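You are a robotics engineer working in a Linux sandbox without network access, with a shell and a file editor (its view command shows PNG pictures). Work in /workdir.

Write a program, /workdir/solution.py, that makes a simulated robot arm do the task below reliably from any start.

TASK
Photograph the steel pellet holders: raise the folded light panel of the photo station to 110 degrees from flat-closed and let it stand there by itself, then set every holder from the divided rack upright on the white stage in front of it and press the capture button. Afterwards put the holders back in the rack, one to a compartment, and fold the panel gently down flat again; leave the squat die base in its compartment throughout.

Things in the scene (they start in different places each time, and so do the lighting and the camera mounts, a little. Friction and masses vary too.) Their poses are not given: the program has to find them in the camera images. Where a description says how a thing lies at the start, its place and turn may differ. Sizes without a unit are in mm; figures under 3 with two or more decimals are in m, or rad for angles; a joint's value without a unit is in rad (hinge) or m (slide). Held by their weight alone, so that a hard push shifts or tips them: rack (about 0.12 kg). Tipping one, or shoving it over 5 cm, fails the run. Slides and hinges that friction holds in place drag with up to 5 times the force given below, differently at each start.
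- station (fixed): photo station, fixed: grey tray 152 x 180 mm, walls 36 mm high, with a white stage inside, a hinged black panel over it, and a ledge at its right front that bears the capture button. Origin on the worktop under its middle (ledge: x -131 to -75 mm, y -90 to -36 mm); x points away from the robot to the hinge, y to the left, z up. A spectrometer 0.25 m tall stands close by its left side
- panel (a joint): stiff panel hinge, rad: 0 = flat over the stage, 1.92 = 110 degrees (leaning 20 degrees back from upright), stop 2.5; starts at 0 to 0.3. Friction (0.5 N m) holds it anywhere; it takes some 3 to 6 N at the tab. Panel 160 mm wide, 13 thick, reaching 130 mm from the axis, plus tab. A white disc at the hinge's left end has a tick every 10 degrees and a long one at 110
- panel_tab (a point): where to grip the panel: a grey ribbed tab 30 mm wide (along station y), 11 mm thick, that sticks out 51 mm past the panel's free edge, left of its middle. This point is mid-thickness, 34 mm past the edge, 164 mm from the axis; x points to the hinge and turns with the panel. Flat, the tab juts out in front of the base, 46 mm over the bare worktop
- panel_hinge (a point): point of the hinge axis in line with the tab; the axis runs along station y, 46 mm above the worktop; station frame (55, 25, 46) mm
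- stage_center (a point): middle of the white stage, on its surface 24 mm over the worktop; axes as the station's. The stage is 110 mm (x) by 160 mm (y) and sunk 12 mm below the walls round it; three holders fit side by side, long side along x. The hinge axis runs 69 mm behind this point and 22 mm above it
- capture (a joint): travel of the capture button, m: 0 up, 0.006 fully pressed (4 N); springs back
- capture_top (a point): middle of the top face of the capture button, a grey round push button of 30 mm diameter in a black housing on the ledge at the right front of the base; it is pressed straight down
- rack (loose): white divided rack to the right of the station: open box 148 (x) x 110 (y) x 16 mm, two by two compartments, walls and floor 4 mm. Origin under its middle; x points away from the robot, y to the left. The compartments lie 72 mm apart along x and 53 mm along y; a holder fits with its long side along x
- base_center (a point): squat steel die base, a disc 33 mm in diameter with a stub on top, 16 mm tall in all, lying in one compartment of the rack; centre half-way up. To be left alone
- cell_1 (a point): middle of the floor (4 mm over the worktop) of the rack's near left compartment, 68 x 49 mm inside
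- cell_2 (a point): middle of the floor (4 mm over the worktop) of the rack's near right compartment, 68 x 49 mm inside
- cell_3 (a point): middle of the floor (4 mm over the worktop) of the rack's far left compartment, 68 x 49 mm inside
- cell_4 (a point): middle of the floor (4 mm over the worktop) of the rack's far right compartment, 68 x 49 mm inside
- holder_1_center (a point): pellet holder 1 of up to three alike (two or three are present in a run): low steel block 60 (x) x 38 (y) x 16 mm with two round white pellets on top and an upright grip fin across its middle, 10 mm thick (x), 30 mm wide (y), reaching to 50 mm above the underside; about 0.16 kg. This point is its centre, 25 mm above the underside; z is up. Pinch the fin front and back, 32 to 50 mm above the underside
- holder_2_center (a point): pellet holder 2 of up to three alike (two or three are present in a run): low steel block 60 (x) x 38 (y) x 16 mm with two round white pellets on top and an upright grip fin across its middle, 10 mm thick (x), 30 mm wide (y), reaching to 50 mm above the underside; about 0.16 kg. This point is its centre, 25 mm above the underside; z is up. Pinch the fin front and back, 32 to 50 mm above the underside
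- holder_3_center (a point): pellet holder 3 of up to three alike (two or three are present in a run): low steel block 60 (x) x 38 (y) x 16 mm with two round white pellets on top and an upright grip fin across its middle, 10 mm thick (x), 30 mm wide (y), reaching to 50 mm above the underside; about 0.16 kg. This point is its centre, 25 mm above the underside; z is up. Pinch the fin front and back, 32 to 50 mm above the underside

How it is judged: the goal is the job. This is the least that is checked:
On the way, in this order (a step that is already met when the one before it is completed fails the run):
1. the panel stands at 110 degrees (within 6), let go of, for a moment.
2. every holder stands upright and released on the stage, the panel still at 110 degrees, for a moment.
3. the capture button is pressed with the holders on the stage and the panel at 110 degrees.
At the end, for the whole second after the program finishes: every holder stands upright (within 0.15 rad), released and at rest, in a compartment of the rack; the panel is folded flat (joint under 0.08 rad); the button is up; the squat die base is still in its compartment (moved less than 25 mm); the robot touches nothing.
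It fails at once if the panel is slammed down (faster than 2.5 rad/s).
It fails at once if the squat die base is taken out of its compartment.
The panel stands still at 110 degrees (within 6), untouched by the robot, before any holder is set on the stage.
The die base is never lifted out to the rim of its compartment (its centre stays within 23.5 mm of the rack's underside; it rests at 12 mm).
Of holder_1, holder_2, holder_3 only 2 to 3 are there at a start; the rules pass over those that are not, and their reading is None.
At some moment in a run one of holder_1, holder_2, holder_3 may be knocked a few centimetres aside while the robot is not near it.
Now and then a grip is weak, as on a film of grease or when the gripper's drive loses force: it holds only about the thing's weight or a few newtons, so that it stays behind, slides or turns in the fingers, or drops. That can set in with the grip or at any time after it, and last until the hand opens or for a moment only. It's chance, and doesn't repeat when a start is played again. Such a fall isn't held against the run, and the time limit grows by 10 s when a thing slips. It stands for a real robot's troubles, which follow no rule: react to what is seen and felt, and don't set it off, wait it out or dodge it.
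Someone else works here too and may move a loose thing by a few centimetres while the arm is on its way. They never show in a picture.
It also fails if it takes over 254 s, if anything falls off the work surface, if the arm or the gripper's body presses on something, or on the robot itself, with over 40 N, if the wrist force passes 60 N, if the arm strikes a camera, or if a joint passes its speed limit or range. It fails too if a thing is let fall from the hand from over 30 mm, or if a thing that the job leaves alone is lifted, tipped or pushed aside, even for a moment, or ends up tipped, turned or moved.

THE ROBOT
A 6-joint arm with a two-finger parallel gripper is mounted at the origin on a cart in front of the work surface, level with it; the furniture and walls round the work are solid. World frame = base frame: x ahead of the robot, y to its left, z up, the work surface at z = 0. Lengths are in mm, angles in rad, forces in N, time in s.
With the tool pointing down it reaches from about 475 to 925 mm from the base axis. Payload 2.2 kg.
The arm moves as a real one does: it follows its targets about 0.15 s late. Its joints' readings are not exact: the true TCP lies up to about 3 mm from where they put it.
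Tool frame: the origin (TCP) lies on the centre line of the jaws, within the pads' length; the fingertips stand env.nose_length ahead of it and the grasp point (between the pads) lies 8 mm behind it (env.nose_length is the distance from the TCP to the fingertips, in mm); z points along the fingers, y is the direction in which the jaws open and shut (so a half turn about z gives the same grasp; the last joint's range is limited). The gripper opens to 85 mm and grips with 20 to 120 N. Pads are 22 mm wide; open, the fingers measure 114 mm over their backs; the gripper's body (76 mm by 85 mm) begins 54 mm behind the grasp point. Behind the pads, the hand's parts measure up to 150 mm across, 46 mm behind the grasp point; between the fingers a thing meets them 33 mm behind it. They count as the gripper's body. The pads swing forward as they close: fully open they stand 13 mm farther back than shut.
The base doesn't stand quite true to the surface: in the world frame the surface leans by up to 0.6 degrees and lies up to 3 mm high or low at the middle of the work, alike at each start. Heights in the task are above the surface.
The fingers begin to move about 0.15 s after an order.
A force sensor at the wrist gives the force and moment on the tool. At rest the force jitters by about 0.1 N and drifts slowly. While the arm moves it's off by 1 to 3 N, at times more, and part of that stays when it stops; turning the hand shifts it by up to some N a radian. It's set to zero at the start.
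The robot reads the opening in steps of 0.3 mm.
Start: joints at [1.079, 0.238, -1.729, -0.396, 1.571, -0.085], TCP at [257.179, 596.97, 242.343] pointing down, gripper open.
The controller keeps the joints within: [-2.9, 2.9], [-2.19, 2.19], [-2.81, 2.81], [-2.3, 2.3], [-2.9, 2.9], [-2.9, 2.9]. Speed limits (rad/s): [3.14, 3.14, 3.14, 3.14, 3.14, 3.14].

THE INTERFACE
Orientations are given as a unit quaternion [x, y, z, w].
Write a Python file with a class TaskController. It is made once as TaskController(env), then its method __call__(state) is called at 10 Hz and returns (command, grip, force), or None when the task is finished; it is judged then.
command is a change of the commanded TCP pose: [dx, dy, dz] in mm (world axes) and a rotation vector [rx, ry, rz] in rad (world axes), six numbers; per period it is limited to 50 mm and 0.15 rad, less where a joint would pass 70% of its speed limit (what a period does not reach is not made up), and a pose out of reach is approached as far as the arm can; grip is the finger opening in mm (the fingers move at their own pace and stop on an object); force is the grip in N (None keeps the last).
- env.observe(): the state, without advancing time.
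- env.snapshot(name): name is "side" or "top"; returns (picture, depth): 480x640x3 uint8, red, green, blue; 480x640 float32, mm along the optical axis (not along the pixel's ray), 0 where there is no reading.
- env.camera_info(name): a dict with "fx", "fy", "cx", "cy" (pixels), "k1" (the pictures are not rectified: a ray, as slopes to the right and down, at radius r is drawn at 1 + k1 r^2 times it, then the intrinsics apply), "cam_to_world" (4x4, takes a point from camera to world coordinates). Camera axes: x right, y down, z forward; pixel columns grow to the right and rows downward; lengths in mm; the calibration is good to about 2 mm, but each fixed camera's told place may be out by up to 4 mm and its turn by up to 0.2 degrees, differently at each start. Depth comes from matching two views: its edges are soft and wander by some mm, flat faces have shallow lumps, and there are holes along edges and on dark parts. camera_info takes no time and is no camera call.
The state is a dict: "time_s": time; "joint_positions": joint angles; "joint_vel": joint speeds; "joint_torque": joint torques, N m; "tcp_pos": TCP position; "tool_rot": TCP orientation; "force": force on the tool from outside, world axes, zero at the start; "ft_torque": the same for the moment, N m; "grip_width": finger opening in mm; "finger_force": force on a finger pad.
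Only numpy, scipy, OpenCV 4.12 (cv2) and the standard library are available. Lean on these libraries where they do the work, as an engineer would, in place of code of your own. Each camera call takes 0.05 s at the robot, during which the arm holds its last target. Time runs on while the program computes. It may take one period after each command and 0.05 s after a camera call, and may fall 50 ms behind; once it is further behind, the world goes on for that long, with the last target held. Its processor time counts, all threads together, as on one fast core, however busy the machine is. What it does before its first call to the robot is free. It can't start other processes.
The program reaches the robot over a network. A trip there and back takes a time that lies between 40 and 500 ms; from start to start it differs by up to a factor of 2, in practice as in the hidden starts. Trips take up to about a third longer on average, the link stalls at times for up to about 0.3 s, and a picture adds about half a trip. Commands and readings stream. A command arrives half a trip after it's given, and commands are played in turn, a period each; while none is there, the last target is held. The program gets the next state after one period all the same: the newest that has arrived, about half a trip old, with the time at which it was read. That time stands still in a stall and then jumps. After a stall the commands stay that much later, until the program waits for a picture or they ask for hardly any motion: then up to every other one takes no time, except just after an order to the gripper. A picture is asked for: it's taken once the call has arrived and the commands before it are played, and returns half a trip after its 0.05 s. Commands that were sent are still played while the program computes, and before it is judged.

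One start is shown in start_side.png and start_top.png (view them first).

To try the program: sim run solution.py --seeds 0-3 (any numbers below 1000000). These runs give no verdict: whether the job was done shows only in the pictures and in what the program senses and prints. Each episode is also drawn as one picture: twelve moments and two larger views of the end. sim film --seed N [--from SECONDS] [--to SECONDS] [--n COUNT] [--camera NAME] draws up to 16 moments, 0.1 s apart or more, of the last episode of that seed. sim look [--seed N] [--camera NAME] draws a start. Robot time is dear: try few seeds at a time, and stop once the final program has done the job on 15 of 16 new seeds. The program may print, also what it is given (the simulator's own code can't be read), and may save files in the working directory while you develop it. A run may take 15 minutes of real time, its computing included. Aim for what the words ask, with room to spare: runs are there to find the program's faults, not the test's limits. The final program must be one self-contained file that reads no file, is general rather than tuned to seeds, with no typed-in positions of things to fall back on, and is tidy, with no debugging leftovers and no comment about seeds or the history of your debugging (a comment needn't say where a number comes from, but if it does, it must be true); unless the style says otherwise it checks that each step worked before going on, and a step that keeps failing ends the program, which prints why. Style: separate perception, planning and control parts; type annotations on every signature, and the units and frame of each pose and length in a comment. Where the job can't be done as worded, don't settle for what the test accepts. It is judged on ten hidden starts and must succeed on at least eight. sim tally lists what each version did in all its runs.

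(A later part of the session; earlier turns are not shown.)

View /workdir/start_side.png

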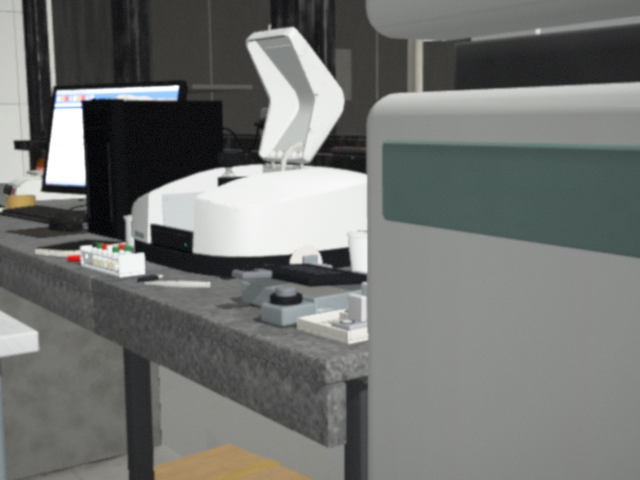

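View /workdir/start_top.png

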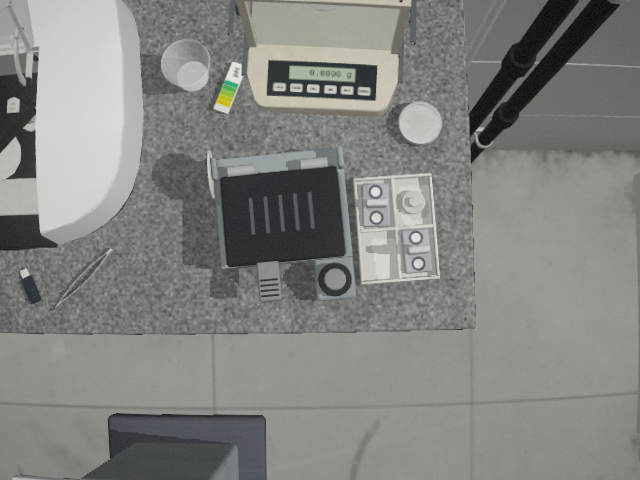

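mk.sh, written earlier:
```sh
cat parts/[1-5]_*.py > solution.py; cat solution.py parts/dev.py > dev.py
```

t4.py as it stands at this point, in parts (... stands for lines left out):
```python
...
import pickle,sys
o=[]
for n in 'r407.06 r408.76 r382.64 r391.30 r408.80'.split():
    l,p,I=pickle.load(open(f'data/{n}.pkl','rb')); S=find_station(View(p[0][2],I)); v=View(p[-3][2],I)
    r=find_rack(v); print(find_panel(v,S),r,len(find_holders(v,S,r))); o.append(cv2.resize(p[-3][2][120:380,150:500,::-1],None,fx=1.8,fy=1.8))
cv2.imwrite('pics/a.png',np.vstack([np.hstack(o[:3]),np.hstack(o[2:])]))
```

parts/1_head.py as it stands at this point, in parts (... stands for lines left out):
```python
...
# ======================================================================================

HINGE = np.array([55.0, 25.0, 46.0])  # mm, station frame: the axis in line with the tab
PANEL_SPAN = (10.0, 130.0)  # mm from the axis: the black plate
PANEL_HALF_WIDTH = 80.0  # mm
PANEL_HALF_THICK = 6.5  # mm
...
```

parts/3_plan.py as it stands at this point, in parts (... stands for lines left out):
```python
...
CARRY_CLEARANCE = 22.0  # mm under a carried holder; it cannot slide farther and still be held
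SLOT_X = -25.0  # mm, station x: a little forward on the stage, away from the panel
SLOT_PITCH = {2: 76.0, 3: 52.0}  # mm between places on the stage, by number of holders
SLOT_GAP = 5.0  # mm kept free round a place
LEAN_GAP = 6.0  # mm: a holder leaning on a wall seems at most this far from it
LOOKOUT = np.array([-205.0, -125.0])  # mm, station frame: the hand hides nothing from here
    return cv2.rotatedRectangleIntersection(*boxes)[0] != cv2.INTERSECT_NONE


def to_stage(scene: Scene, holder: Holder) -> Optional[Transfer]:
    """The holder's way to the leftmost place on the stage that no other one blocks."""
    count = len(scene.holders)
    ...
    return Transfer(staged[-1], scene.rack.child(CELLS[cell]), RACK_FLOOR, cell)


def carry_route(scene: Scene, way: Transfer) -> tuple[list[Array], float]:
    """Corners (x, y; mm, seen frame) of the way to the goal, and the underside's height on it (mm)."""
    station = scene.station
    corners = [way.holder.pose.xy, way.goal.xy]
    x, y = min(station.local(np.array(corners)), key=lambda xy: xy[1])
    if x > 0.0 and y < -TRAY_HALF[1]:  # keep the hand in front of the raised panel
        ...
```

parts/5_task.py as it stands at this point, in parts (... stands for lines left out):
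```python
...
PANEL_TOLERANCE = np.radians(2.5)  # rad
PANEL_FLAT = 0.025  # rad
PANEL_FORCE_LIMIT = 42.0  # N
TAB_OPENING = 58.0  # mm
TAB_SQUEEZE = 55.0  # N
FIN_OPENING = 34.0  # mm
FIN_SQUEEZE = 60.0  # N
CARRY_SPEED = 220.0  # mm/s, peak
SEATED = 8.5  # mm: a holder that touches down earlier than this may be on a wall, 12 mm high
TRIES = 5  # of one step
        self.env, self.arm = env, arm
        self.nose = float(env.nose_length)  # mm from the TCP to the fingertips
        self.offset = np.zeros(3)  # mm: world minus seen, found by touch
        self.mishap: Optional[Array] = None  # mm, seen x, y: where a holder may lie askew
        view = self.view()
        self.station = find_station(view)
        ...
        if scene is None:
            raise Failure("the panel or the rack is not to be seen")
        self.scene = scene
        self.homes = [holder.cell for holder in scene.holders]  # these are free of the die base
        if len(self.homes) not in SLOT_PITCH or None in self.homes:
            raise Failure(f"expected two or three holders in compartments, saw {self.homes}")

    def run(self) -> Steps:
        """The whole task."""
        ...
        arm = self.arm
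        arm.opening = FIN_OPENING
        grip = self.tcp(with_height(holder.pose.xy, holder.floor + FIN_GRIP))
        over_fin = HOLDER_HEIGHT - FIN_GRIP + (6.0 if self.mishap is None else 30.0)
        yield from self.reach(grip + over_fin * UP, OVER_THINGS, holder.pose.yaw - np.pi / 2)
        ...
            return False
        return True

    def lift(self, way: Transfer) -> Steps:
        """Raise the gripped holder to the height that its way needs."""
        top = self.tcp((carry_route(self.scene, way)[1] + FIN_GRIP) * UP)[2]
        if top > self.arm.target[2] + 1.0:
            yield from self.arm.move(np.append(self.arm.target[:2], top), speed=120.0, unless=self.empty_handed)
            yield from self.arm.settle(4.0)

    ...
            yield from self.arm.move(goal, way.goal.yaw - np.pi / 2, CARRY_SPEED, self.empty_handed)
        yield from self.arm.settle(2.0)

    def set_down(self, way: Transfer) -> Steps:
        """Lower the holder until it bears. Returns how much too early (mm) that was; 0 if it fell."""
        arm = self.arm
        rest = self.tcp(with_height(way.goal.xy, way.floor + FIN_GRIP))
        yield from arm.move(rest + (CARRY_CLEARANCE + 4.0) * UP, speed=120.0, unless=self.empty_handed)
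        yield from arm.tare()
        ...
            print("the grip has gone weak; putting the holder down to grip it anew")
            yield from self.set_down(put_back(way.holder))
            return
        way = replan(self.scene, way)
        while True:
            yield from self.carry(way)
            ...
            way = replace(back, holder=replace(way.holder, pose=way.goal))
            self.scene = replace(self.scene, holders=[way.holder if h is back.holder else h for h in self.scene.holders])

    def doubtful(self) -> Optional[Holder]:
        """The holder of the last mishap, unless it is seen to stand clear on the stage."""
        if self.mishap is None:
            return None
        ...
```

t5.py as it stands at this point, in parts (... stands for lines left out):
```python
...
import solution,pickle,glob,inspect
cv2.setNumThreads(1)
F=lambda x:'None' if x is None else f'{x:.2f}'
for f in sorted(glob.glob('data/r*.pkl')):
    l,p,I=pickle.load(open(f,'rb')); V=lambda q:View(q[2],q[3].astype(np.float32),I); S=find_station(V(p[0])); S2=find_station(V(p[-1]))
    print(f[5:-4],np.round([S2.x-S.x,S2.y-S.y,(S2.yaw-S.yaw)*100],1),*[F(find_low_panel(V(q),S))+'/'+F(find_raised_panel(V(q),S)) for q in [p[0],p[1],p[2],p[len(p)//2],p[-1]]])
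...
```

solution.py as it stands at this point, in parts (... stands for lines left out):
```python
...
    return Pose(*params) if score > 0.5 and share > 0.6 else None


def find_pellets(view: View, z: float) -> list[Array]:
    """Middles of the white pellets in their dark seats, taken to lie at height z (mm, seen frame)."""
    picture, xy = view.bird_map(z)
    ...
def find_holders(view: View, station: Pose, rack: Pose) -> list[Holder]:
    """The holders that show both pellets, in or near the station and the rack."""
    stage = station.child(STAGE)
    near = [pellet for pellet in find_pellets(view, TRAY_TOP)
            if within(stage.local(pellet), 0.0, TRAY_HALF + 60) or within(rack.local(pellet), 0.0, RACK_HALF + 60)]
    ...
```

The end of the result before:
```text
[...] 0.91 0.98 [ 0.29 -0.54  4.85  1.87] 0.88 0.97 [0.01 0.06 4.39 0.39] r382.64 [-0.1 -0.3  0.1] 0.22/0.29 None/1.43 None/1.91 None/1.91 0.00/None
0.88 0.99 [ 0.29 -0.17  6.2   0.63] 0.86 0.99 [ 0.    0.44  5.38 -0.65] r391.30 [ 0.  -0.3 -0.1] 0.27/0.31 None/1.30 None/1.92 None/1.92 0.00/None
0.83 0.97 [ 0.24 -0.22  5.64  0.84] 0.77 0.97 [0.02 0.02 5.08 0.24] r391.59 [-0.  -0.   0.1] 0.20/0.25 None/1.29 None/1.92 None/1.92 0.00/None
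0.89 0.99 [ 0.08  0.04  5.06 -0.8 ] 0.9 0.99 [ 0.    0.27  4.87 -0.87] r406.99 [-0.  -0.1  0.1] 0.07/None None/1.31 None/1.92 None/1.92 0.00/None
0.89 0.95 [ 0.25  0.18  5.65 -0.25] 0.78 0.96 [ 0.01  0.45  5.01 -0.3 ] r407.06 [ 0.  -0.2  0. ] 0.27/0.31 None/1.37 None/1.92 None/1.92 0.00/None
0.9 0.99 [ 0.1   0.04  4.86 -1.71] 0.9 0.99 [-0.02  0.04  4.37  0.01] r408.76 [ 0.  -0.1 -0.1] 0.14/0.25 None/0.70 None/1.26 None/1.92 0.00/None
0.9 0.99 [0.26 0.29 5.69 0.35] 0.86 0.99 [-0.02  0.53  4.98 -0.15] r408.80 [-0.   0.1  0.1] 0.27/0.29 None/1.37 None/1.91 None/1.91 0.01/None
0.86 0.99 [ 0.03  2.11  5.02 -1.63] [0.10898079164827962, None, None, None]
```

```bash
cd /workdir; sed -i '/print(round(score,2)/d' parts/2_perc.py; sed -i 's/PANEL_SPAN = (10.0, 130.0)/PANEL_SPAN = (5.0, 130.0)/' parts/1_head.py; cat > parts/drop.py <<'E'
_TC2=TaskController
class TaskController(_TC2):
    n=0; hold=0; trig=None; last=None
    rng=np.random.default_rng()
    def __call__(s,st):
        r=super().__call__(st)
        if r is None: return r
        job=s.steps.gi_frame.f_locals['self']
        if _TAG[-1]=='carry' and s.n<4 and not s.hold:
            y=job.station.local(s.arm.target)[1]
            if s.trig is None: s.trig=s.rng.uniform(-160,-60); s.last=y
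            if (y-s.trig)*(s.last-s.trig)<0: s.hold=3; s.n+=1; _TXT.append(f'DROP at y {y:.0f}'); print('DROP',st['time_s'],y)
            s.last=y
        elif _TAG[-1]!='carry': s.trig=None
        if s.hold: s.hold-=1; return r[0],13.,r[2]
        return r
E
sh mk.sh; cat dev.py parts/drop.py > drop.py; sim run drop.py --seeds 9-11 | tee out.txt; cat > pics.py <<'E'
import pickle,sys,re,cv2,numpy as np
# pictures taken at the look after each drop
o=[]
for n in sys.argv[1:]:
    l,p,I=pickle.load(open(f'data/{n}.pkl','rb')); L=open(f'data/{n}.txt').read().split('\n')
    for i,x in enumerate(L):
        if x.startswith('DROP'):
            t=float(re.match(r'[\d.]+-([\d.]+)',L[i+1])[1]); q=[q for q in p if q[0]>t][0]
            im=cv2.resize(q[2][130:350,220:480,::-1],None,fx=2.4,fy=2.4,interpolation=cv2.INTER_CUBIC); cv2.putText(im,f'{n} {t}',(5,20),0,.7,(0,0,255),2); o.append(im)
while len(o)%3: o.append(o[0]*0)
cv2.imwrite('pics/a.png',np.vstack([np.hstack(o[i:i+3]) for i in range(0,len(o),3)]))
E
python3 pics.py $(grep -oE '^ +r[0-9]+\.[0-9]+' out.txt)
```

View /workdir/pics/a.png

```text
seed 9: ran (194.18 s, 2.88 s of it while the program computed)
  peaks (forces smoothed over 0.04 s; joint_speed as a share of its limit): {'wrist_N': 30.09, 'joint_speed': 0.46}; upsets: ['holder_3 knocked at 32.4 s']
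  printed:
    DROP 49.0083 -110.37507149990874
    the holder fell on the way
    DROP 60.8 -81.02002827479423
    the holder fell on the way
    DROP 71.3 -146.93220888249894
    the holder fell on the way
    DROP 82.2 -102.6151964194063
    the holder fell on the way
    done
    r378.96
seed 10: ran (54.75 s, 1.18 s of it while the program computed)
  peaks (forces smoothed over 0.04 s; joint_speed as a share of its limit): {'wrist_N': 37.78, 'joint_speed': 0.47}; upsets: ['holder_1 knocked at 13.4 s']
  printed:
    DROP 48.8417 -66.7650121953285
    the holder fell on the way
    stopped: the panel, the rack or an upright holder is not to be seen
    r395.11
seed 11: ran (91.07 s, 1.72 s of it while the program computed)
  peaks (forces smoothed over 0.04 s; joint_speed as a share of its limit): {'wrist_N': 25.44, 'joint_speed': 0.47}; upsets: ['holder_3 knocked at 19.3 s']
  printed:
    DROP 48.8917 -137.94752469125083
    the holder fell on the way
    DROP 73.875 -117.31256433133785
    the holder fell on the way
    DROP 85.2083 -95.89053107673338
    the holder fell on the way
    stopped: the panel, the rack or an upright holder is not to be seen
    r384.56
seed 9 drawn, picture: /workdir/pics/film_20_9.png
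seed 10 drawn, picture: /workdir/pics/film_20_10.png
seed 11 drawn, picture: /workdir/pics/film_20_11.png
3 run
```

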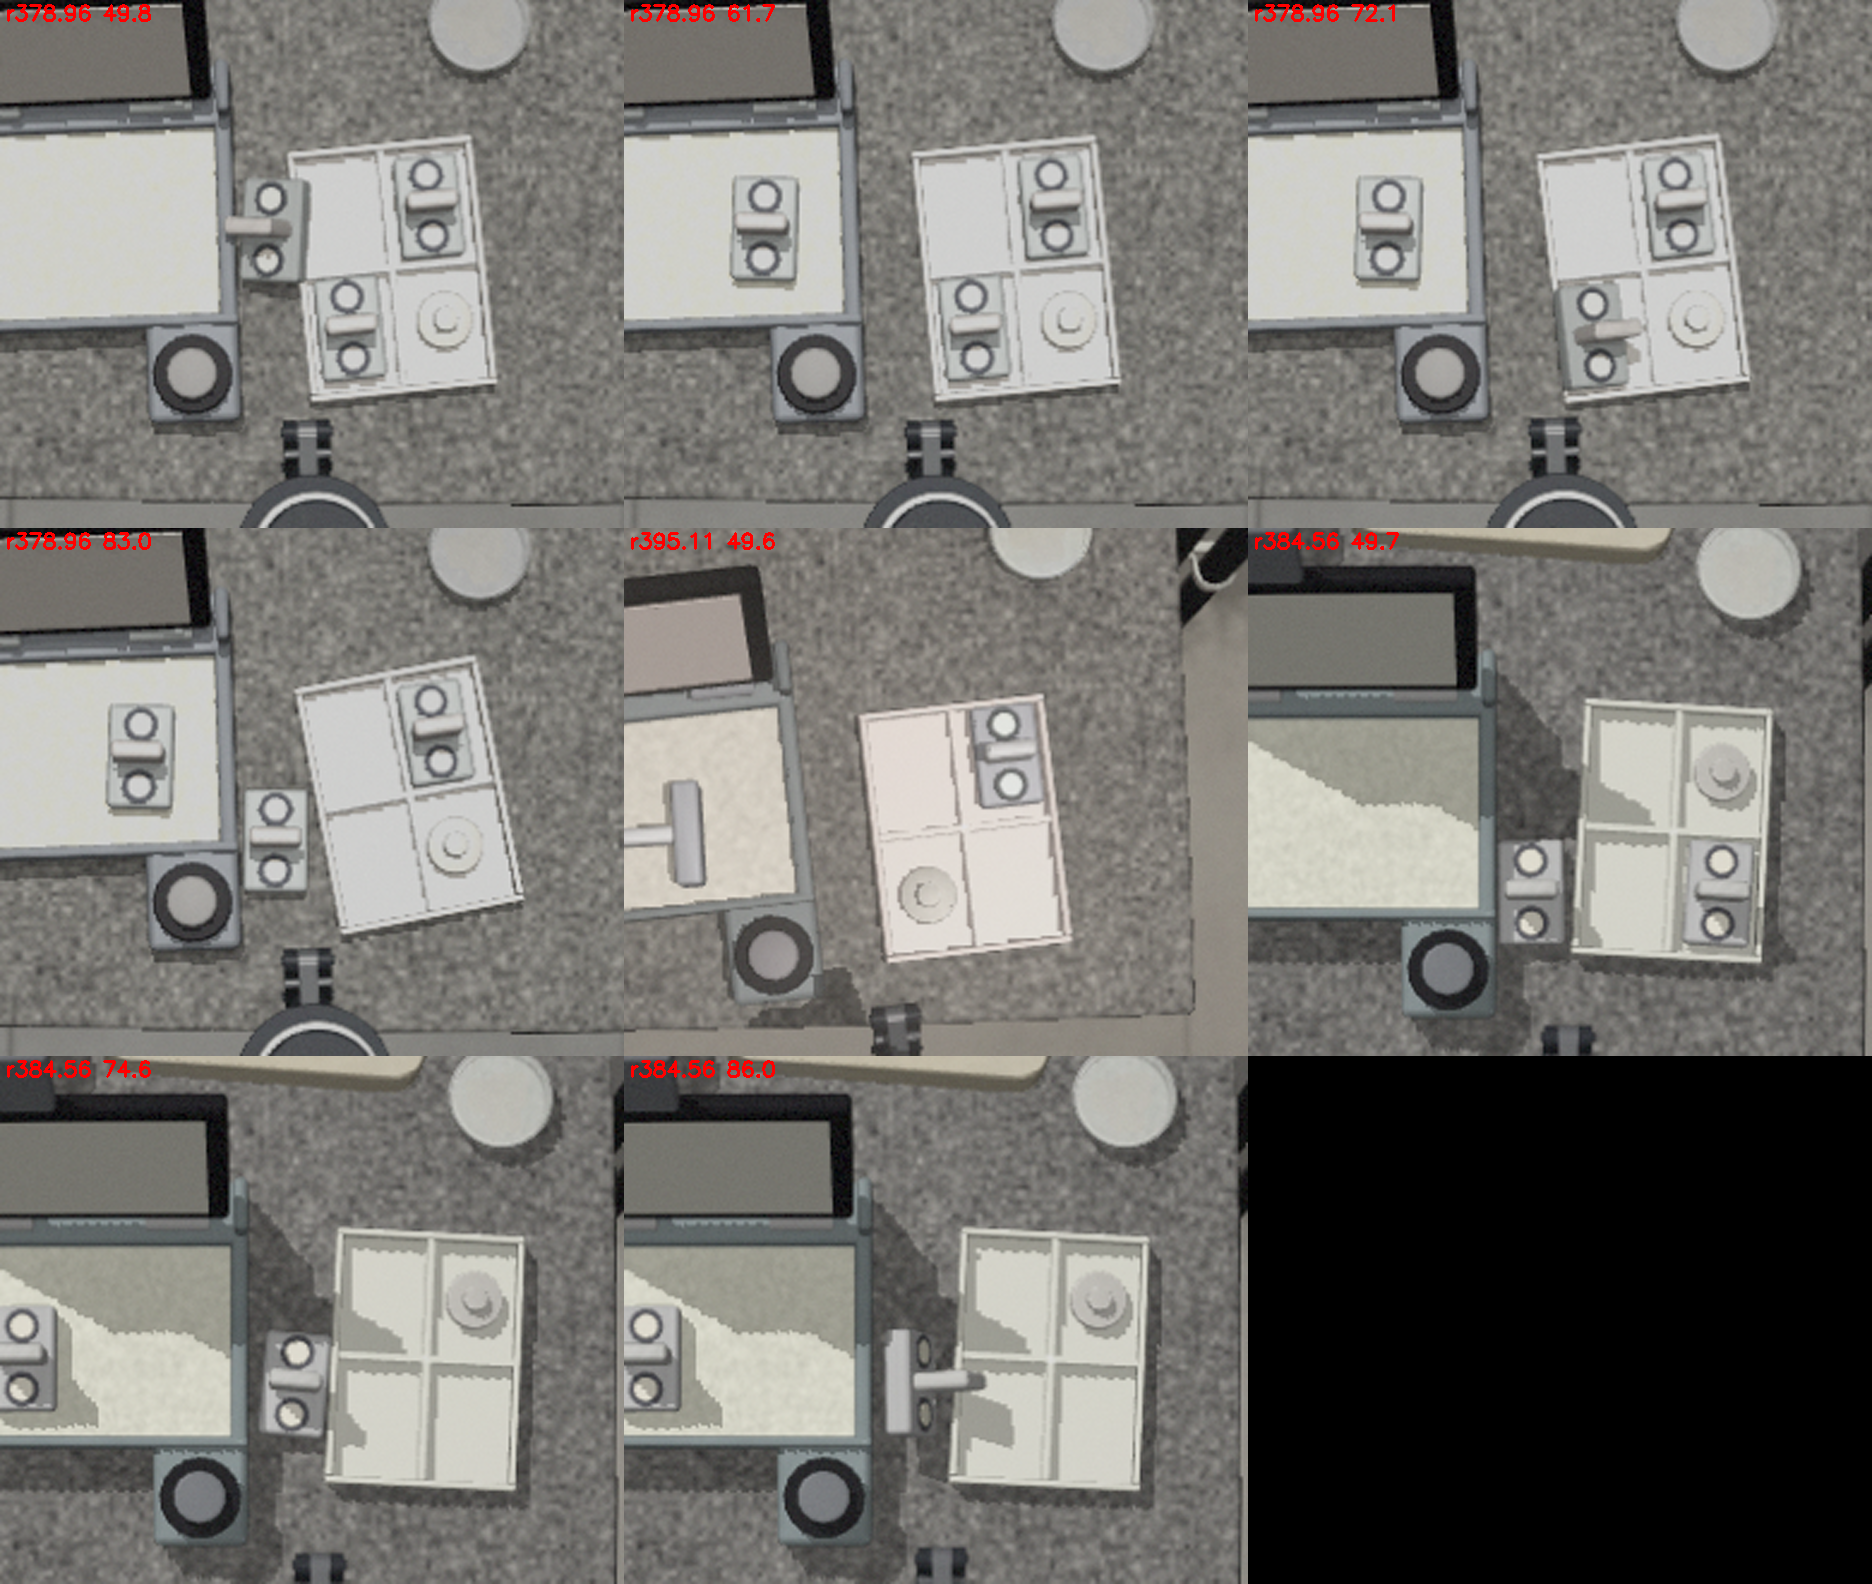

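```bash
cd /workdir; python3 - <<'E'
def sub(f,a,b):
    s=open(f).read(); assert a in s,a; open(f,'w').write(s.replace(a,b))
f='parts/3_plan.py'
sub(f,"3: 52.0}","3: 51.0}"); sub(f,"SLOT_GAP = 5.0","SLOT_GAP = 7.5")
sub(f,'''def carry_route(scene: Scene, way: Transfer) -> tuple[list[Array], float]:
    """Corners (x, y; mm, seen frame) of the way to the goal, and the underside's height on it (mm)."""''','''def carry_route(scene: Scene, way: Transfer, start: Array) -> tuple[list[Array], float]:
    """The corners after `start` (all x, y; mm, seen frame) up to the goal, and the underside's height (mm)."""''')
sub(f,"corners = [way.holder.pose.xy, way.goal.xy]","corners = [start, way.goal.xy]")
f='parts/5_task.py'
sub(f,"TAB_OPENING = 58.0","TAB_OPENING = 64.0")
s=open(f).read()
a=s.index("    def lift(self"); b=s.index("    def set_down")
s=s[:a]+'''    def route(self, way: Transfer) -> tuple[list[Array], float]:
        """The corners (x, y; mm, seen frame) from here to the goal and the underside's height (mm)."""
        return carry_route(self.scene, way, self.tips(self.arm.target)[:2])

    def lift(self, way: Transfer) -> Steps:
        """Raise the gripped holder to the height that its way needs, stopping if it is lost."""
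        climb = self.route(way)[1] + FIN_GRIP - self.tips(self.arm.target)[2]  # mm
        if climb > 1.0:
            yield from self.arm.move(self.arm.target + climb * UP, speed=HOIST_SPEED, unless=self.empty_handed)
            yield from self.arm.settle(4.0)

    def carry(self, way: Transfer) -> Steps:
        """Take the gripped holder to over its goal, stopping if it is lost."""
        yield from self.lift(way)
        for corner in self.route(way)[0]:
            goal = np.append(self.tcp(with_height(corner, 0.0))[:2], self.arm.target[2])
            yield from self.arm.move(goal, way.goal.yaw - np.pi / 2, CARRY_SPEED, self.empty_handed)
        yield from self.arm.settle(2.0)

'''+s[b:]
a=s.index("        way = replan(self.scene, way)"); b=s.index("    def doubtful")
s=s[:a]+'''        onward: Optional[Transfer] = replan(self.scene, way)
        while onward is not None:
            yield from self.carry(onward)
            self.suspect = self.tips(self.arm.position)[:2]
            if self.empty_handed():
                print("the holder fell on the way")
                return
            early = yield from self.set_down(onward)
            if onward.cell is None:
                return
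            if early < SEATED:
                self.suspect = None
                return
            print(f"the holder touched down {early:.0f} mm early in the rack")
            onward = to_stage(self.scene, way.holder)

'''+s[b:]
s=s.replace("self.mishap","self.suspect").replace("The holder of the last mishap, unless","The holder that may lie askew, unless").replace("speed=120.0","speed=HOIST_SPEED").replace("CARRY_SPEED =","HOIST_SPEED = 120.0  # mm/s, peak, up and down with a holder\nCARRY_SPEED =")
s=s.replace('''        self.homes = [holder.cell for holder in scene.holders]  # these are free of the die base
        if len(self.homes) not in SLOT_PITCH or None in self.homes:
            raise Failure(f"expected two or three holders in compartments, saw {self.homes}")
''','''        self.homes = home_cells(scene)
''')
open(f,'w').write(s)
sub('parts/3_plan.py',"def to_stage(",'''def home_cells(scene: Scene) -> list[int]:
    """The compartments that the holders start in; these are known to be free of the die base."""
    homes = [int(np.argmin(np.linalg.norm(CELLS - scene.rack.local(holder.pose.xy), axis=1)))
             for holder in scene.holders]
    if len(homes) not in SLOT_PITCH or len(set(homes)) < len(homes):
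        raise Failure(f"expected two or three holders, one to a compartment, but saw them in {homes}")
    return homes


def to_stage(''')
E
sh mk.sh; grep -h lift_panel data/r378.96.txt data/r395.11.txt data/r384.56.txt; sed -n 8,24p data/r378.96.txt; cat > t7.py <<'E'
from solution import *
import pickle,glob,inspect
cv2.setNumThreads(1)
src=inspect.getsource(find_pellets).replace('0.55','0.3'); src=src[:src.rindex('    return')]+'    return [(score[tuple(k)],xy[tuple(k+8)]) for k in peaks]\n'; exec(src.replace('find_pellets','fp'))
for f in sorted(glob.glob('data/r*.pkl')):
    l,p,I=pickle.load(open(f,'rb')); V=lambda q:View(q[2],q[3].astype(np.float32),I); S=find_station(V(p[0])); c=survey(V(p[0]),S); n=2*len(c.holders); lo=[];hi=[]
    T=np.array([a[0]['time_s'] for a in l])
    for q in p:
        if l[min(np.searchsorted(T,q[0]),len(l)-1)][0]['finger_force']>3: continue
        s=[a for a,x in fp(V(q),36.) if within(S.child(STAGE).local(x),0,TRAY_HALF+60) or within(c.rack.local(x),0,RACK_HALF+60)]+[0]*7
        lo.append(s[n-1]); hi.append(s[n])
    print(f,n,np.sort(lo)[:4].round(2),np.sort(hi)[-2:].round(2))
E
python3 t7.py
```

```bash
cd /workdir; sed -n '/^# The job/,$p' solution.py; awk 'length>120' solution.py; python3 -m pyflakes solution.py
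```

```text
14.2-24.0 lift_panel 0.007 =   F23
14.0-23.5 lift_panel 0.055 =   F19
15.3-24.2 lift_panel 0.143 =   F19
40.3-42.1 look  =  panel 110.1 rack (514.8,-386.6,0.104) c2[-4.2  5.6]-0.00 c0[3.  1.6]0.00 c3[-2.4  1. ]-0.01 F30
42.1-47.6 pick (543.2,-351.4,0.100) = True  F5
47.6-48.5 lift (543.2,-351.4,0.100)->(522.1,-152.0,0.045) cNone =   F4 minff 61
48.5-48.5 lift (543.2,-351.4,0.100)->(522.1,-152.0,0.045) cNone =   F0 minff 0
DROP at y -110
48.5-49.8 carry (543.2,-351.4,0.100)->(522.1,-152.0,0.045) cNone =   F2 minff 0
50.4-51.8 look  =  panel 110.1 rack (514.6,-385.5,0.111) cNone[29.3 69.3]-0.15 c3[-2.3  0.9]-0.01 c0[3.  1.6]0.00 F3
51.8-59.5 pick (536.0,-313.3,-0.043) = True  F7
59.5-60.3 lift (536.0,-313.3,-0.043)->(522.1,-152.0,0.045) cNone =   F4 minff 61
60.3-60.3 lift (536.0,-313.3,-0.043)->(522.1,-152.0,0.045) cNone =   F0 minff 0
DROP at y -81
60.3-61.7 carry (536.0,-313.3,-0.043)->(522.1,-152.0,0.045) cNone =   F9 minff 0
62.4-63.9 look  =  panel 110.1 rack (514.6,-385.9,0.104) c3[-2.3  1.2]-0.01 S[-17.3 -35.5]-0.06 c0[3.  1.8]0.00 F3
63.9-69.6 pick (478.9,-361.2,0.108) = True  F4
69.6-71.0 lift (478.9,-361.2,0.108)->(522.1,-152.0,0.045) cNone =   F3 minff 61
71.0-71.0 lift (478.9,-361.2,0.108)->(522.1,-152.0,0.045) cNone =   F0 minff 0
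DROP at y -147
data/r378.96.pkl 6 [0.65 0.65 0.66 0.66] [0.51 0.51]
data/r381.53.pkl 6 [0.75 0.76 0.76 0.76] [0.51 0.51]
data/r382.64.pkl 4 [0.72 0.72 0.73 0.73] [0.5 0.5]
data/r384.56.pkl 4 [0.46 0.46 0.47 0.68] [0.51 0.52]
data/r391.30.pkl 4 [0.72 0.72 0.72 0.72] [0.5 0.5]
data/r391.59.pkl 4 [0.78 0.78 0.78 0.78] [0.48 0.48]
data/r395.11.pkl 4 [0.48 0.48 0.49 0.82] [0.5 0.5]
data/r406.99.pkl 6 [0.71 0.71 0.71 0.72] [0.5  0.51]
data/r407.06.pkl 6 [0.79 0.79 0.79 0.79] [0.49 0.5 ]
data/r408.76.pkl 4 [0.73 0.73 0.74 0.74] [0.49 0.49]
data/r408.80.pkl 6 [0.76 0.76 0.76 0.76] [0.5 0.5]
```

```text
# The job
# ======================================================================================

TRANSIT_HEIGHT = 330.0  # mm: TCP well over the spectrometer
TRANSIT_RADIUS = 540.0  # mm from the base axis
OVER_THINGS = 105.0  # mm: fingertips over the button and all fins
OVER_PANEL = HINGE[2] + TAB_END + 18.0  # mm: fingertips over the tab at any angle
CAMERA_ERROR = 15.0  # mm: most by which seen and true places may differ, with a margin
TOUCH = 3.0  # N that count as a contact
BUMP = 5.0  # N that count as a contact at a brisk pace
PANEL_SPEED = 0.36  # rad/s, peak
LIFT_SPEED = 0.22  # rad/s with the tab gripped
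LIFT_GIVE = 0.03  # mm per N and period by which the path gives way
PANEL_TOLERANCE = np.radians(2.5)  # rad
PANEL_FLAT = 0.025  # rad
PANEL_FORCE_LIMIT = 42.0  # N
TAB_OPENING = 64.0  # mm
TAB_SQUEEZE = 55.0  # N
FIN_OPENING = 34.0  # mm
FIN_SQUEEZE = 60.0  # N
HOIST_SPEED = 120.0  # mm/s, peak, up and down with a holder
CARRY_SPEED = 220.0  # mm/s, peak
SEATED = 8.5  # mm: a holder that touches down earlier than this may be on a wall, 12 mm high
TRIES = 5  # of one step


class Job:
    """The sequence of the task. Each step is a generator of commands and checks its own result."""

    def __init__(self, env: Any, arm: Arm) -> None:
        self.env, self.arm = env, arm
        self.nose = float(env.nose_length)  # mm from the TCP to the fingertips
        self.offset = np.zeros(3)  # mm: world minus seen, found by touch
        self.suspect: Optional[Array] = None  # mm, seen x, y: where a holder may lie askew
        view = self.view()
        self.station = find_station(view)
        scene = survey(view, self.station)
        if scene is None:
            raise Failure("the panel or the rack is not to be seen")
        self.scene = scene
        self.homes = home_cells(scene)

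    def run(self) -> Steps:
        """The whole task."""
        yield from self.come_over()
        yield from self.touch_ledge()
        yield from self.touch_tab()
        yield from self.lift_panel(self.scene.panel)
        yield from self.look()
        yield from self.stand_panel()
        yield from self.touch_stage()
        yield from self.look()
        yield from self.photograph()
        yield from self.tidy_up()

    # ---- frames and looking ----

    def tcp(self, tips: Any) -> Array:
        """The TCP (mm, world frame) that puts the fingertips at `tips` (mm, seen frame)."""
        return tips + self.offset + self.nose * UP

    def at_station(self, tips: Any) -> Array:
        """The TCP (mm, world frame) that puts the fingertips at `tips` (mm, station frame)."""
        return self.tcp(self.station.place(tips))

    def tips(self, tcp: Array) -> Array:
        """The fingertips (mm, seen frame) for a TCP (mm, world frame)."""
        return tcp - self.offset - self.nose * UP

    def station_tips(self, tcp: Array) -> Array:
        """The fingertips (mm, station frame) for a TCP (mm, world frame)."""
        tips = self.tips(tcp)
        return np.append(self.station.local(tips), tips[2])

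    def rise(self, height: float) -> Steps:
        """Take the fingertips straight up to `height` (mm), unless they are higher."""
        climb = height - self.tips(self.arm.target)[2]
        if climb > 1.0:
            yield from self.arm.move(self.arm.target + climb * UP, speed=250.0)

    def reach(self, goal: Array, height: float, yaw: Optional[float] = None) -> Steps:
        """Go to `goal` (mm, world frame) from above, with the fingertips at `height` (mm) on the way."""
        yield from self.rise(height)
        over = np.append(goal[:2], max(goal[2], self.tcp(height * UP)[2]))
        yield from self.arm.move(over, yaw)
        if over[2] > goal[2] + 1.0:
            yield from self.arm.settle(6.0)
            yield from self.arm.move(goal, speed=200.0)

    def view(self) -> View:
        """A new picture from the top camera."""
        return View(*self.env.snapshot("top"), self.env.camera_info("top"))

    def look(self, yaw: Optional[float] = None) -> Steps:
        """Move out of the camera's way, turning to `yaw` (rad), and bring the scene up to date."""
        yield from self.rise(OVER_THINGS)
        height = self.tips(self.arm.target)[2]
        for attempt in range(3):
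            yield from self.arm.move(self.at_station(np.append(LOOKOUT - [0.0, 60.0 * attempt], height)), yaw)
            yield from self.arm.settle(10.0)
            scene = survey(self.view(), self.station)
            if scene is not None and len(scene.holders) == len(self.homes):
                self.scene = scene
                return
        raise Failure("the panel, the rack or an upright holder is not to be seen")

    # ---- finding the camera's error by touch ----

    def come_over(self) -> Steps:
        """From the start round the base, over the instruments, to the front of the ledge."""
        arm = self.arm
        arm.opening = 0.0
        inward = arm.target[:2] * TRANSIT_RADIUS / np.linalg.norm(arm.target[:2])
        yield from arm.move(np.append(inward, TRANSIT_HEIGHT))
        front = self.at_station([LEDGE_FRONT - PAD_HALF - CAMERA_ERROR, BUTTON[1], 15.0])
        yield from arm.swing(np.append(front[:2], TRANSIT_HEIGHT), self.station.yaw)
        yield from arm.move(front)
        yield from arm.synchronise()

    def touch(self, way: Array, expected: Array, what: str) -> Steps:
        """Feel along `way` (unit, world axes) for a contact due at the TCP `expected` (mm, world frame)."""
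        yield from self.arm.tare()
        contact = yield from self.arm.feel(expected + CAMERA_ERROR * way, TOUCH, 3.0)
        if contact is None:
            raise Failure(f"{what} is not where it was seen")
        self.offset = self.offset + ((contact - expected) @ way) * way

    def touch_ledge(self) -> Steps:
        """The error along station x, from the ledge's front."""
        way = self.station.turn([1.0, 0.0, 0.0])
        yield from self.touch(way, self.at_station([LEDGE_FRONT - PAD_HALF, BUTTON[1], 15.0]), "the ledge")
        yield from self.arm.move(self.arm.target - 10.0 * way)

    def touch_tab(self) -> Steps:
        """The error along station y, from the tab's side; ends with the tab between the pads."""
        yield from self.straddle_tab(self.scene.panel)
        way = self.station.turn([0.0, 1.0, 0.0])
        yield from self.touch(way, self.arm.target + (self.arm.width - TAB_WIDTH) / 2 * way, "the tab")
        yield from self.arm.move(self.at_station(tab_grip_tips(self.scene.panel, self.nose)), speed=60.0)

    def touch_stage(self) -> Steps:
        """The error in height, from the empty stage."""
        self.arm.opening = 0.0
        surface = self.at_station([SLOT_X, 0.0, STAGE[2]])
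        yield from self.reach(surface + 10.0 * UP, OVER_THINGS, self.station.yaw - np.pi / 2)
        yield from self.touch(-UP, surface, "the stage")

    # ---- the panel ----

    def straddle_tab(self, angle: float) -> Steps:
        """Bring the open fingers down on both sides of the tab of the panel at `angle` (rad)."""
        height = max(OVER_THINGS, on_panel(angle, TAB_END, 0.0)[2] + 25.0)
        yield from self.rise(height)
        self.arm.opening = TAB_OPENING
        yield from self.reach(self.at_station(tab_grip_tips(angle, self.nose)), height, self.station.yaw)

    def lift_panel(self, angle: float) -> Steps:
        """Grip the straddled tab and raise the panel from `angle` (rad); the tab pivots between the pads.

        The path gives way to forces along the panel and along its axis, and slows while they are high.
        """
        arm = self.arm
        yield from arm.tare()
        yield from arm.fingers(0.0, TAB_SQUEEZE)
        give = np.zeros(2)  # mm: away from the axis, along the axis
        speed = 0.0  # rad/s
        deadline = arm.state["time_s"] + 20.0
        while angle < LIFT_TO and arm.state["time_s"] < deadline:
            if arm.width < TAB_WIDTH - 6.0 or np.linalg.norm(arm.force) > PANEL_FORCE_LIMIT:
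                print("the grip on the tab is lost or strained; letting go")
                break
            spoke = self.station_tips(arm.position) - tab_grip_tips(0.0, self.nose) - [TAB_RADIUS, 0.0, 0.0]
            spoke[1] = 0.0
            axes = self.station.turn([spoke / np.linalg.norm(spoke), [0.0, 1.0, 0.0]])
            load = axes @ arm.force
            give += LIFT_GIVE * (load - np.clip(load, -3.0, 3.0))
            ease = np.interp(np.linalg.norm(load), (8.0, 22.0), (1.0, 0.2))
            speed = min(speed + 0.04, ease * LIFT_SPEED, 0.05 + 2.0 * (LIFT_TO - angle))
            angle += speed * PERIOD
            yield from arm.step(self.at_station(tab_grip_tips(angle, self.nose)) + give @ axes)
        yield from arm.hold(0.5)
        yield from arm.step(arm.position)
        yield from arm.fingers(TAB_OPENING)
        yield from self.rise(OVER_PANEL)

    def push_panel(self, start: float, goal: float) -> Steps:
        """Push the panel from `start` to `goal` (rad) with the shut fingers.

        Returns the angle (rad) that the fingers' place showed in the end.
        """
        arm = self.arm
        side = 1 if goal < start else -1
        angles = np.arange(-0.2, 2.7, 0.002)
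        path = np.array([tab_push_tips(angle, side) for angle in angles])

        def felt() -> float:
            normals = np.stack([np.sin(angles), 0 * angles, np.cos(angles)], axis=-1)
            normals[side * np.cos(angles) < 0] = [1.0, 0.0, 0.0]  # the tab's end bears on the finger's flank
            miss = self.station_tips(arm.position) - path
            near = np.linalg.norm(miss, axis=1)
            return float(angles[np.argmin(np.abs(np.sum(miss * normals, axis=1)) + 0.1 * near)])

        def sweep(first: float, last: float) -> Steps:
            for share in eased(abs(last - first) / PANEL_SPEED / PERIOD):
                if np.linalg.norm(arm.force) > PANEL_FORCE_LIMIT:
                    yield from arm.step(arm.position)
                    return
                yield from arm.step(self.at_station(tab_push_tips(first + share * (last - first), side)))
            yield from arm.hold(0.7)

        arm.opening = 0.0
        aim = start + side * 0.08
        yield from self.reach(self.at_station(tab_push_tips(aim, side)), OVER_PANEL, self.station.yaw)
        yield from arm.tare()
        yield from sweep(aim, goal)
        aim = goal
        for _ in range(3):  # the arm yields under the hinge's drag: make up what it falls short by
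            short = goal - felt()
            if side * short > -0.008 or np.linalg.norm(arm.force) > 25.0:
                break
            yield from sweep(aim, aim + short)
            aim += short
        reached = felt()
        yield from arm.move(self.at_station(tab_push_tips(reached + side * 0.06, side)), speed=80.0)
        yield from arm.settle(3.0)
        yield from self.rise(OVER_PANEL if reached > 0.3 else OVER_THINGS)
        return reached

    def panel_stands(self) -> bool:
        """Whether the panel was last seen at 110 degrees."""
        return abs(self.scene.panel - PANEL_OPEN) < PANEL_TOLERANCE

    def stand_panel(self) -> Steps:
        """Bring the panel from where it was last seen to 110 degrees, until it is seen to stand there."""
        bias = 0.0  # rad by which the last push ended short of what the fingers felt
        for _ in range(TRIES):
            angle = self.scene.panel
            if self.panel_stands():
                return
            if angle < PUSH_FROM:
                yield from self.straddle_tab(angle)
                yield from self.lift_panel(angle)
                yield from self.look()
            else:
                felt = yield from self.push_panel(angle, PANEL_OPEN + bias)
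                yield from self.look()
                bias = float(np.clip(felt - self.scene.panel, -0.06, 0.06))
        if not self.panel_stands():
            raise Failure(f"the panel stays at {np.degrees(self.scene.panel):.0f} degrees")

    def fold_panel(self) -> Steps:
        """Fold the panel flat; the fingers feel its angle better than the camera sees it there."""
        for _ in range(TRIES):
            reached = yield from self.push_panel(max(self.scene.panel, 0.15), 0.0)
            yield from self.look()
            if reached < PANEL_FLAT and self.scene.panel < 0.12:
                return
        raise Failure("the panel does not fold flat")

    # ---- the holders ----

    def empty_handed(self) -> bool:
        """Whether the fingers have shut on anything but a fin."""
        return abs(self.arm.width - 2 * FIN_HALF[0]) > 3.0

    def pick(self, holder: Holder) -> Steps:
        """Grip the holder's fin. Returns whether it is firmly between the pads."""
        arm = self.arm
        arm.opening = FIN_OPENING
        grip = self.tcp(with_height(holder.pose.xy, holder.floor + FIN_GRIP))
        over_fin = HOLDER_HEIGHT - FIN_GRIP + (6.0 if self.suspect is None else 30.0)
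        yield from self.reach(grip + over_fin * UP, OVER_THINGS, holder.pose.yaw - np.pi / 2)
        yield from arm.tare()
        contact = yield from arm.feel(grip, BUMP, 4.5)
        if contact is not None:
            if contact[2] - grip[2] > 16.0:
                print("the fingers met something over the holder")
                return False
            yield from arm.move(contact + 4.0 * UP)  # it lies on something: grip it higher
        yield from arm.fingers(0.0, FIN_SQUEEZE)
        if self.empty_handed() or arm.grip_weak:
            print("the fingers missed the fin or hold it weakly")
            return False
        return True

    def route(self, way: Transfer) -> tuple[list[Array], float]:
        """The corners (x, y; mm, seen frame) from here to the goal and the underside's height (mm)."""
        return carry_route(self.scene, way, self.tips(self.arm.target)[:2])

    def lift(self, way: Transfer) -> Steps:
        """Raise the gripped holder to the height that its way needs, stopping if it is lost."""
        climb = self.route(way)[1] + FIN_GRIP - self.tips(self.arm.target)[2]  # mm
        if climb > 1.0:
            yield from self.arm.move(self.arm.target + climb * UP, speed=HOIST_SPEED, unless=self.empty_handed)
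            yield from self.arm.settle(4.0)

    def carry(self, way: Transfer) -> Steps:
        """Take the gripped holder to over its goal, stopping if it is lost."""
        yield from self.lift(way)
        for corner in self.route(way)[0]:
            goal = np.append(self.tcp(with_height(corner, 0.0))[:2], self.arm.target[2])
            yield from self.arm.move(goal, way.goal.yaw - np.pi / 2, CARRY_SPEED, self.empty_handed)
        yield from self.arm.settle(2.0)

    def set_down(self, way: Transfer) -> Steps:
        """Lower the holder until it bears. Returns how much too early (mm) that was; 0 if it fell."""
        arm = self.arm
        rest = self.tcp(with_height(way.goal.xy, way.floor + FIN_GRIP))
        yield from arm.move(rest + (CARRY_CLEARANCE + 4.0) * UP, speed=HOIST_SPEED, unless=self.empty_handed)
        yield from arm.tare()
        for depth, limit, lead in ((4.0, BUMP, 4.5), (-12.0, TOUCH + 1.0, 2.5)):
            contact = yield from arm.feel(rest + depth * UP, limit, lead, self.empty_handed)
            if contact is not None:
                return contact[2] - rest[2]
        return 0.0

    def deliver(self, way: Transfer) -> Steps:
        """Take the gripped holder to its goal or else somewhere safe, noting if it may lie askew there."""
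        yield from self.lift(way)
        if not self.empty_handed():
            self.scene = update(self.scene, self.view(), way.holder)
        if self.empty_handed():
            print("the holder stayed behind")
            return
        if self.arm.grip_weak:
            print("the grip has gone weak; putting the holder down to grip it anew")
            yield from self.set_down(put_back(way.holder))
            return
        onward: Optional[Transfer] = replan(self.scene, way)
        while onward is not None:
            yield from self.carry(onward)
            self.suspect = self.tips(self.arm.position)[:2]
            if self.empty_handed():
                print("the holder fell on the way")
                return
            early = yield from self.set_down(onward)
            if onward.cell is None:
                return
            if early < SEATED:
                self.suspect = None
                return
            print(f"the holder touched down {early:.0f} mm early in the rack")
            onward = to_stage(self.scene, way.holder)

    def doubtful(self) -> Optional[Holder]:
        """The holder that may lie askew, unless it is seen to stand clear on the stage."""
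        if self.suspect is None:
            return None
        holder = min(self.scene.holders, key=lambda h: np.linalg.norm(h.pose.xy - self.suspect))
        if stands_clear(self.scene, holder):
            self.suspect = None
            return None
        return holder

    def shift_holders(self, plan: Callable[[], Optional[Transfer]], where: str) -> Steps:
        """Transfer and look again until the plan finds nothing left to do."""
        for _ in range(len(self.homes) + TRIES + 1):
            way = plan()
            if way is None:
                return
            if (yield from self.pick(way.holder)):
                yield from self.deliver(way)
            yield from self.arm.fingers(FIN_OPENING)
            yield from self.look(self.station.yaw - np.pi / 2)
        raise Failure(f"the holders keep failing to get {where}")

    def photograph(self) -> Steps:
        """Stand the holders on the stage and press the button, with all seen in place before and after."""
        for _ in range(TRIES):
            yield from self.shift_holders(lambda: next_to_stage(self.scene, self.doubtful()), "on the stage")
            yield from self.stand_panel()
            yield from self.press_button()
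            yield from self.look()
            if self.panel_stands() and all(holder.staged for holder in self.scene.holders):
                return
        raise Failure("the holders or the panel do not stay in place for the photograph")

    def tidy_up(self) -> Steps:
        """Put the holders back in the compartments that had one and fold the panel, until all is seen so."""
        for _ in range(TRIES):
            yield from self.shift_holders(lambda: next_to_rack(self.scene, self.doubtful(), self.homes), "in the rack")
            yield from self.fold_panel()
            if {holder.cell for holder in self.scene.holders} == set(self.homes):
                return
            yield from self.stand_panel()
        raise Failure("the holders do not stay in the rack")

    # ---- the button ----

    def press_button(self) -> Steps:
        """Press the button to its stop, which is felt at the end of its travel."""
        arm = self.arm
        arm.opening = 0.0
        top = self.at_station(BUTTON)
        for _ in range(TRIES):
            yield from self.reach(top + 5.0 * UP, OVER_THINGS, self.station.yaw - np.pi / 2)
            yield from arm.tare()
            stop = yield from arm.feel(top - (BUTTON_TRAVEL + 5.0) * UP, 8.0, 2.5)
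            yield from arm.hold(0.3)
            if stop is not None and abs(top[2] - stop[2] - BUTTON_TRAVEL) < 2.0:
                return
        raise Failure("the button does not go down to its stop")


class TaskController:
    """Runs the job, one command per call."""

    def __init__(self, env: Any) -> None:
        cv2.setNumThreads(1)
        self.env = env
        self.arm: Optional[Arm] = None
        self.steps: Optional[Steps] = None

    def __call__(self, state: State) -> Optional[tuple[Array, float, float]]:
        """The next command (mm and rad, world axes), finger opening (mm) and grip (N); None at the end."""
        try:
            if self.arm is None:
                self.arm = Arm(state)
                self.steps = Job(self.env, self.arm).run()
            self.arm.state = state
            return next(self.steps), self.arm.opening, self.arm.squeeze
        except StopIteration:
            print("done")
        except Failure as failure:
            print(f"stopped: {failure}")
        return None
```

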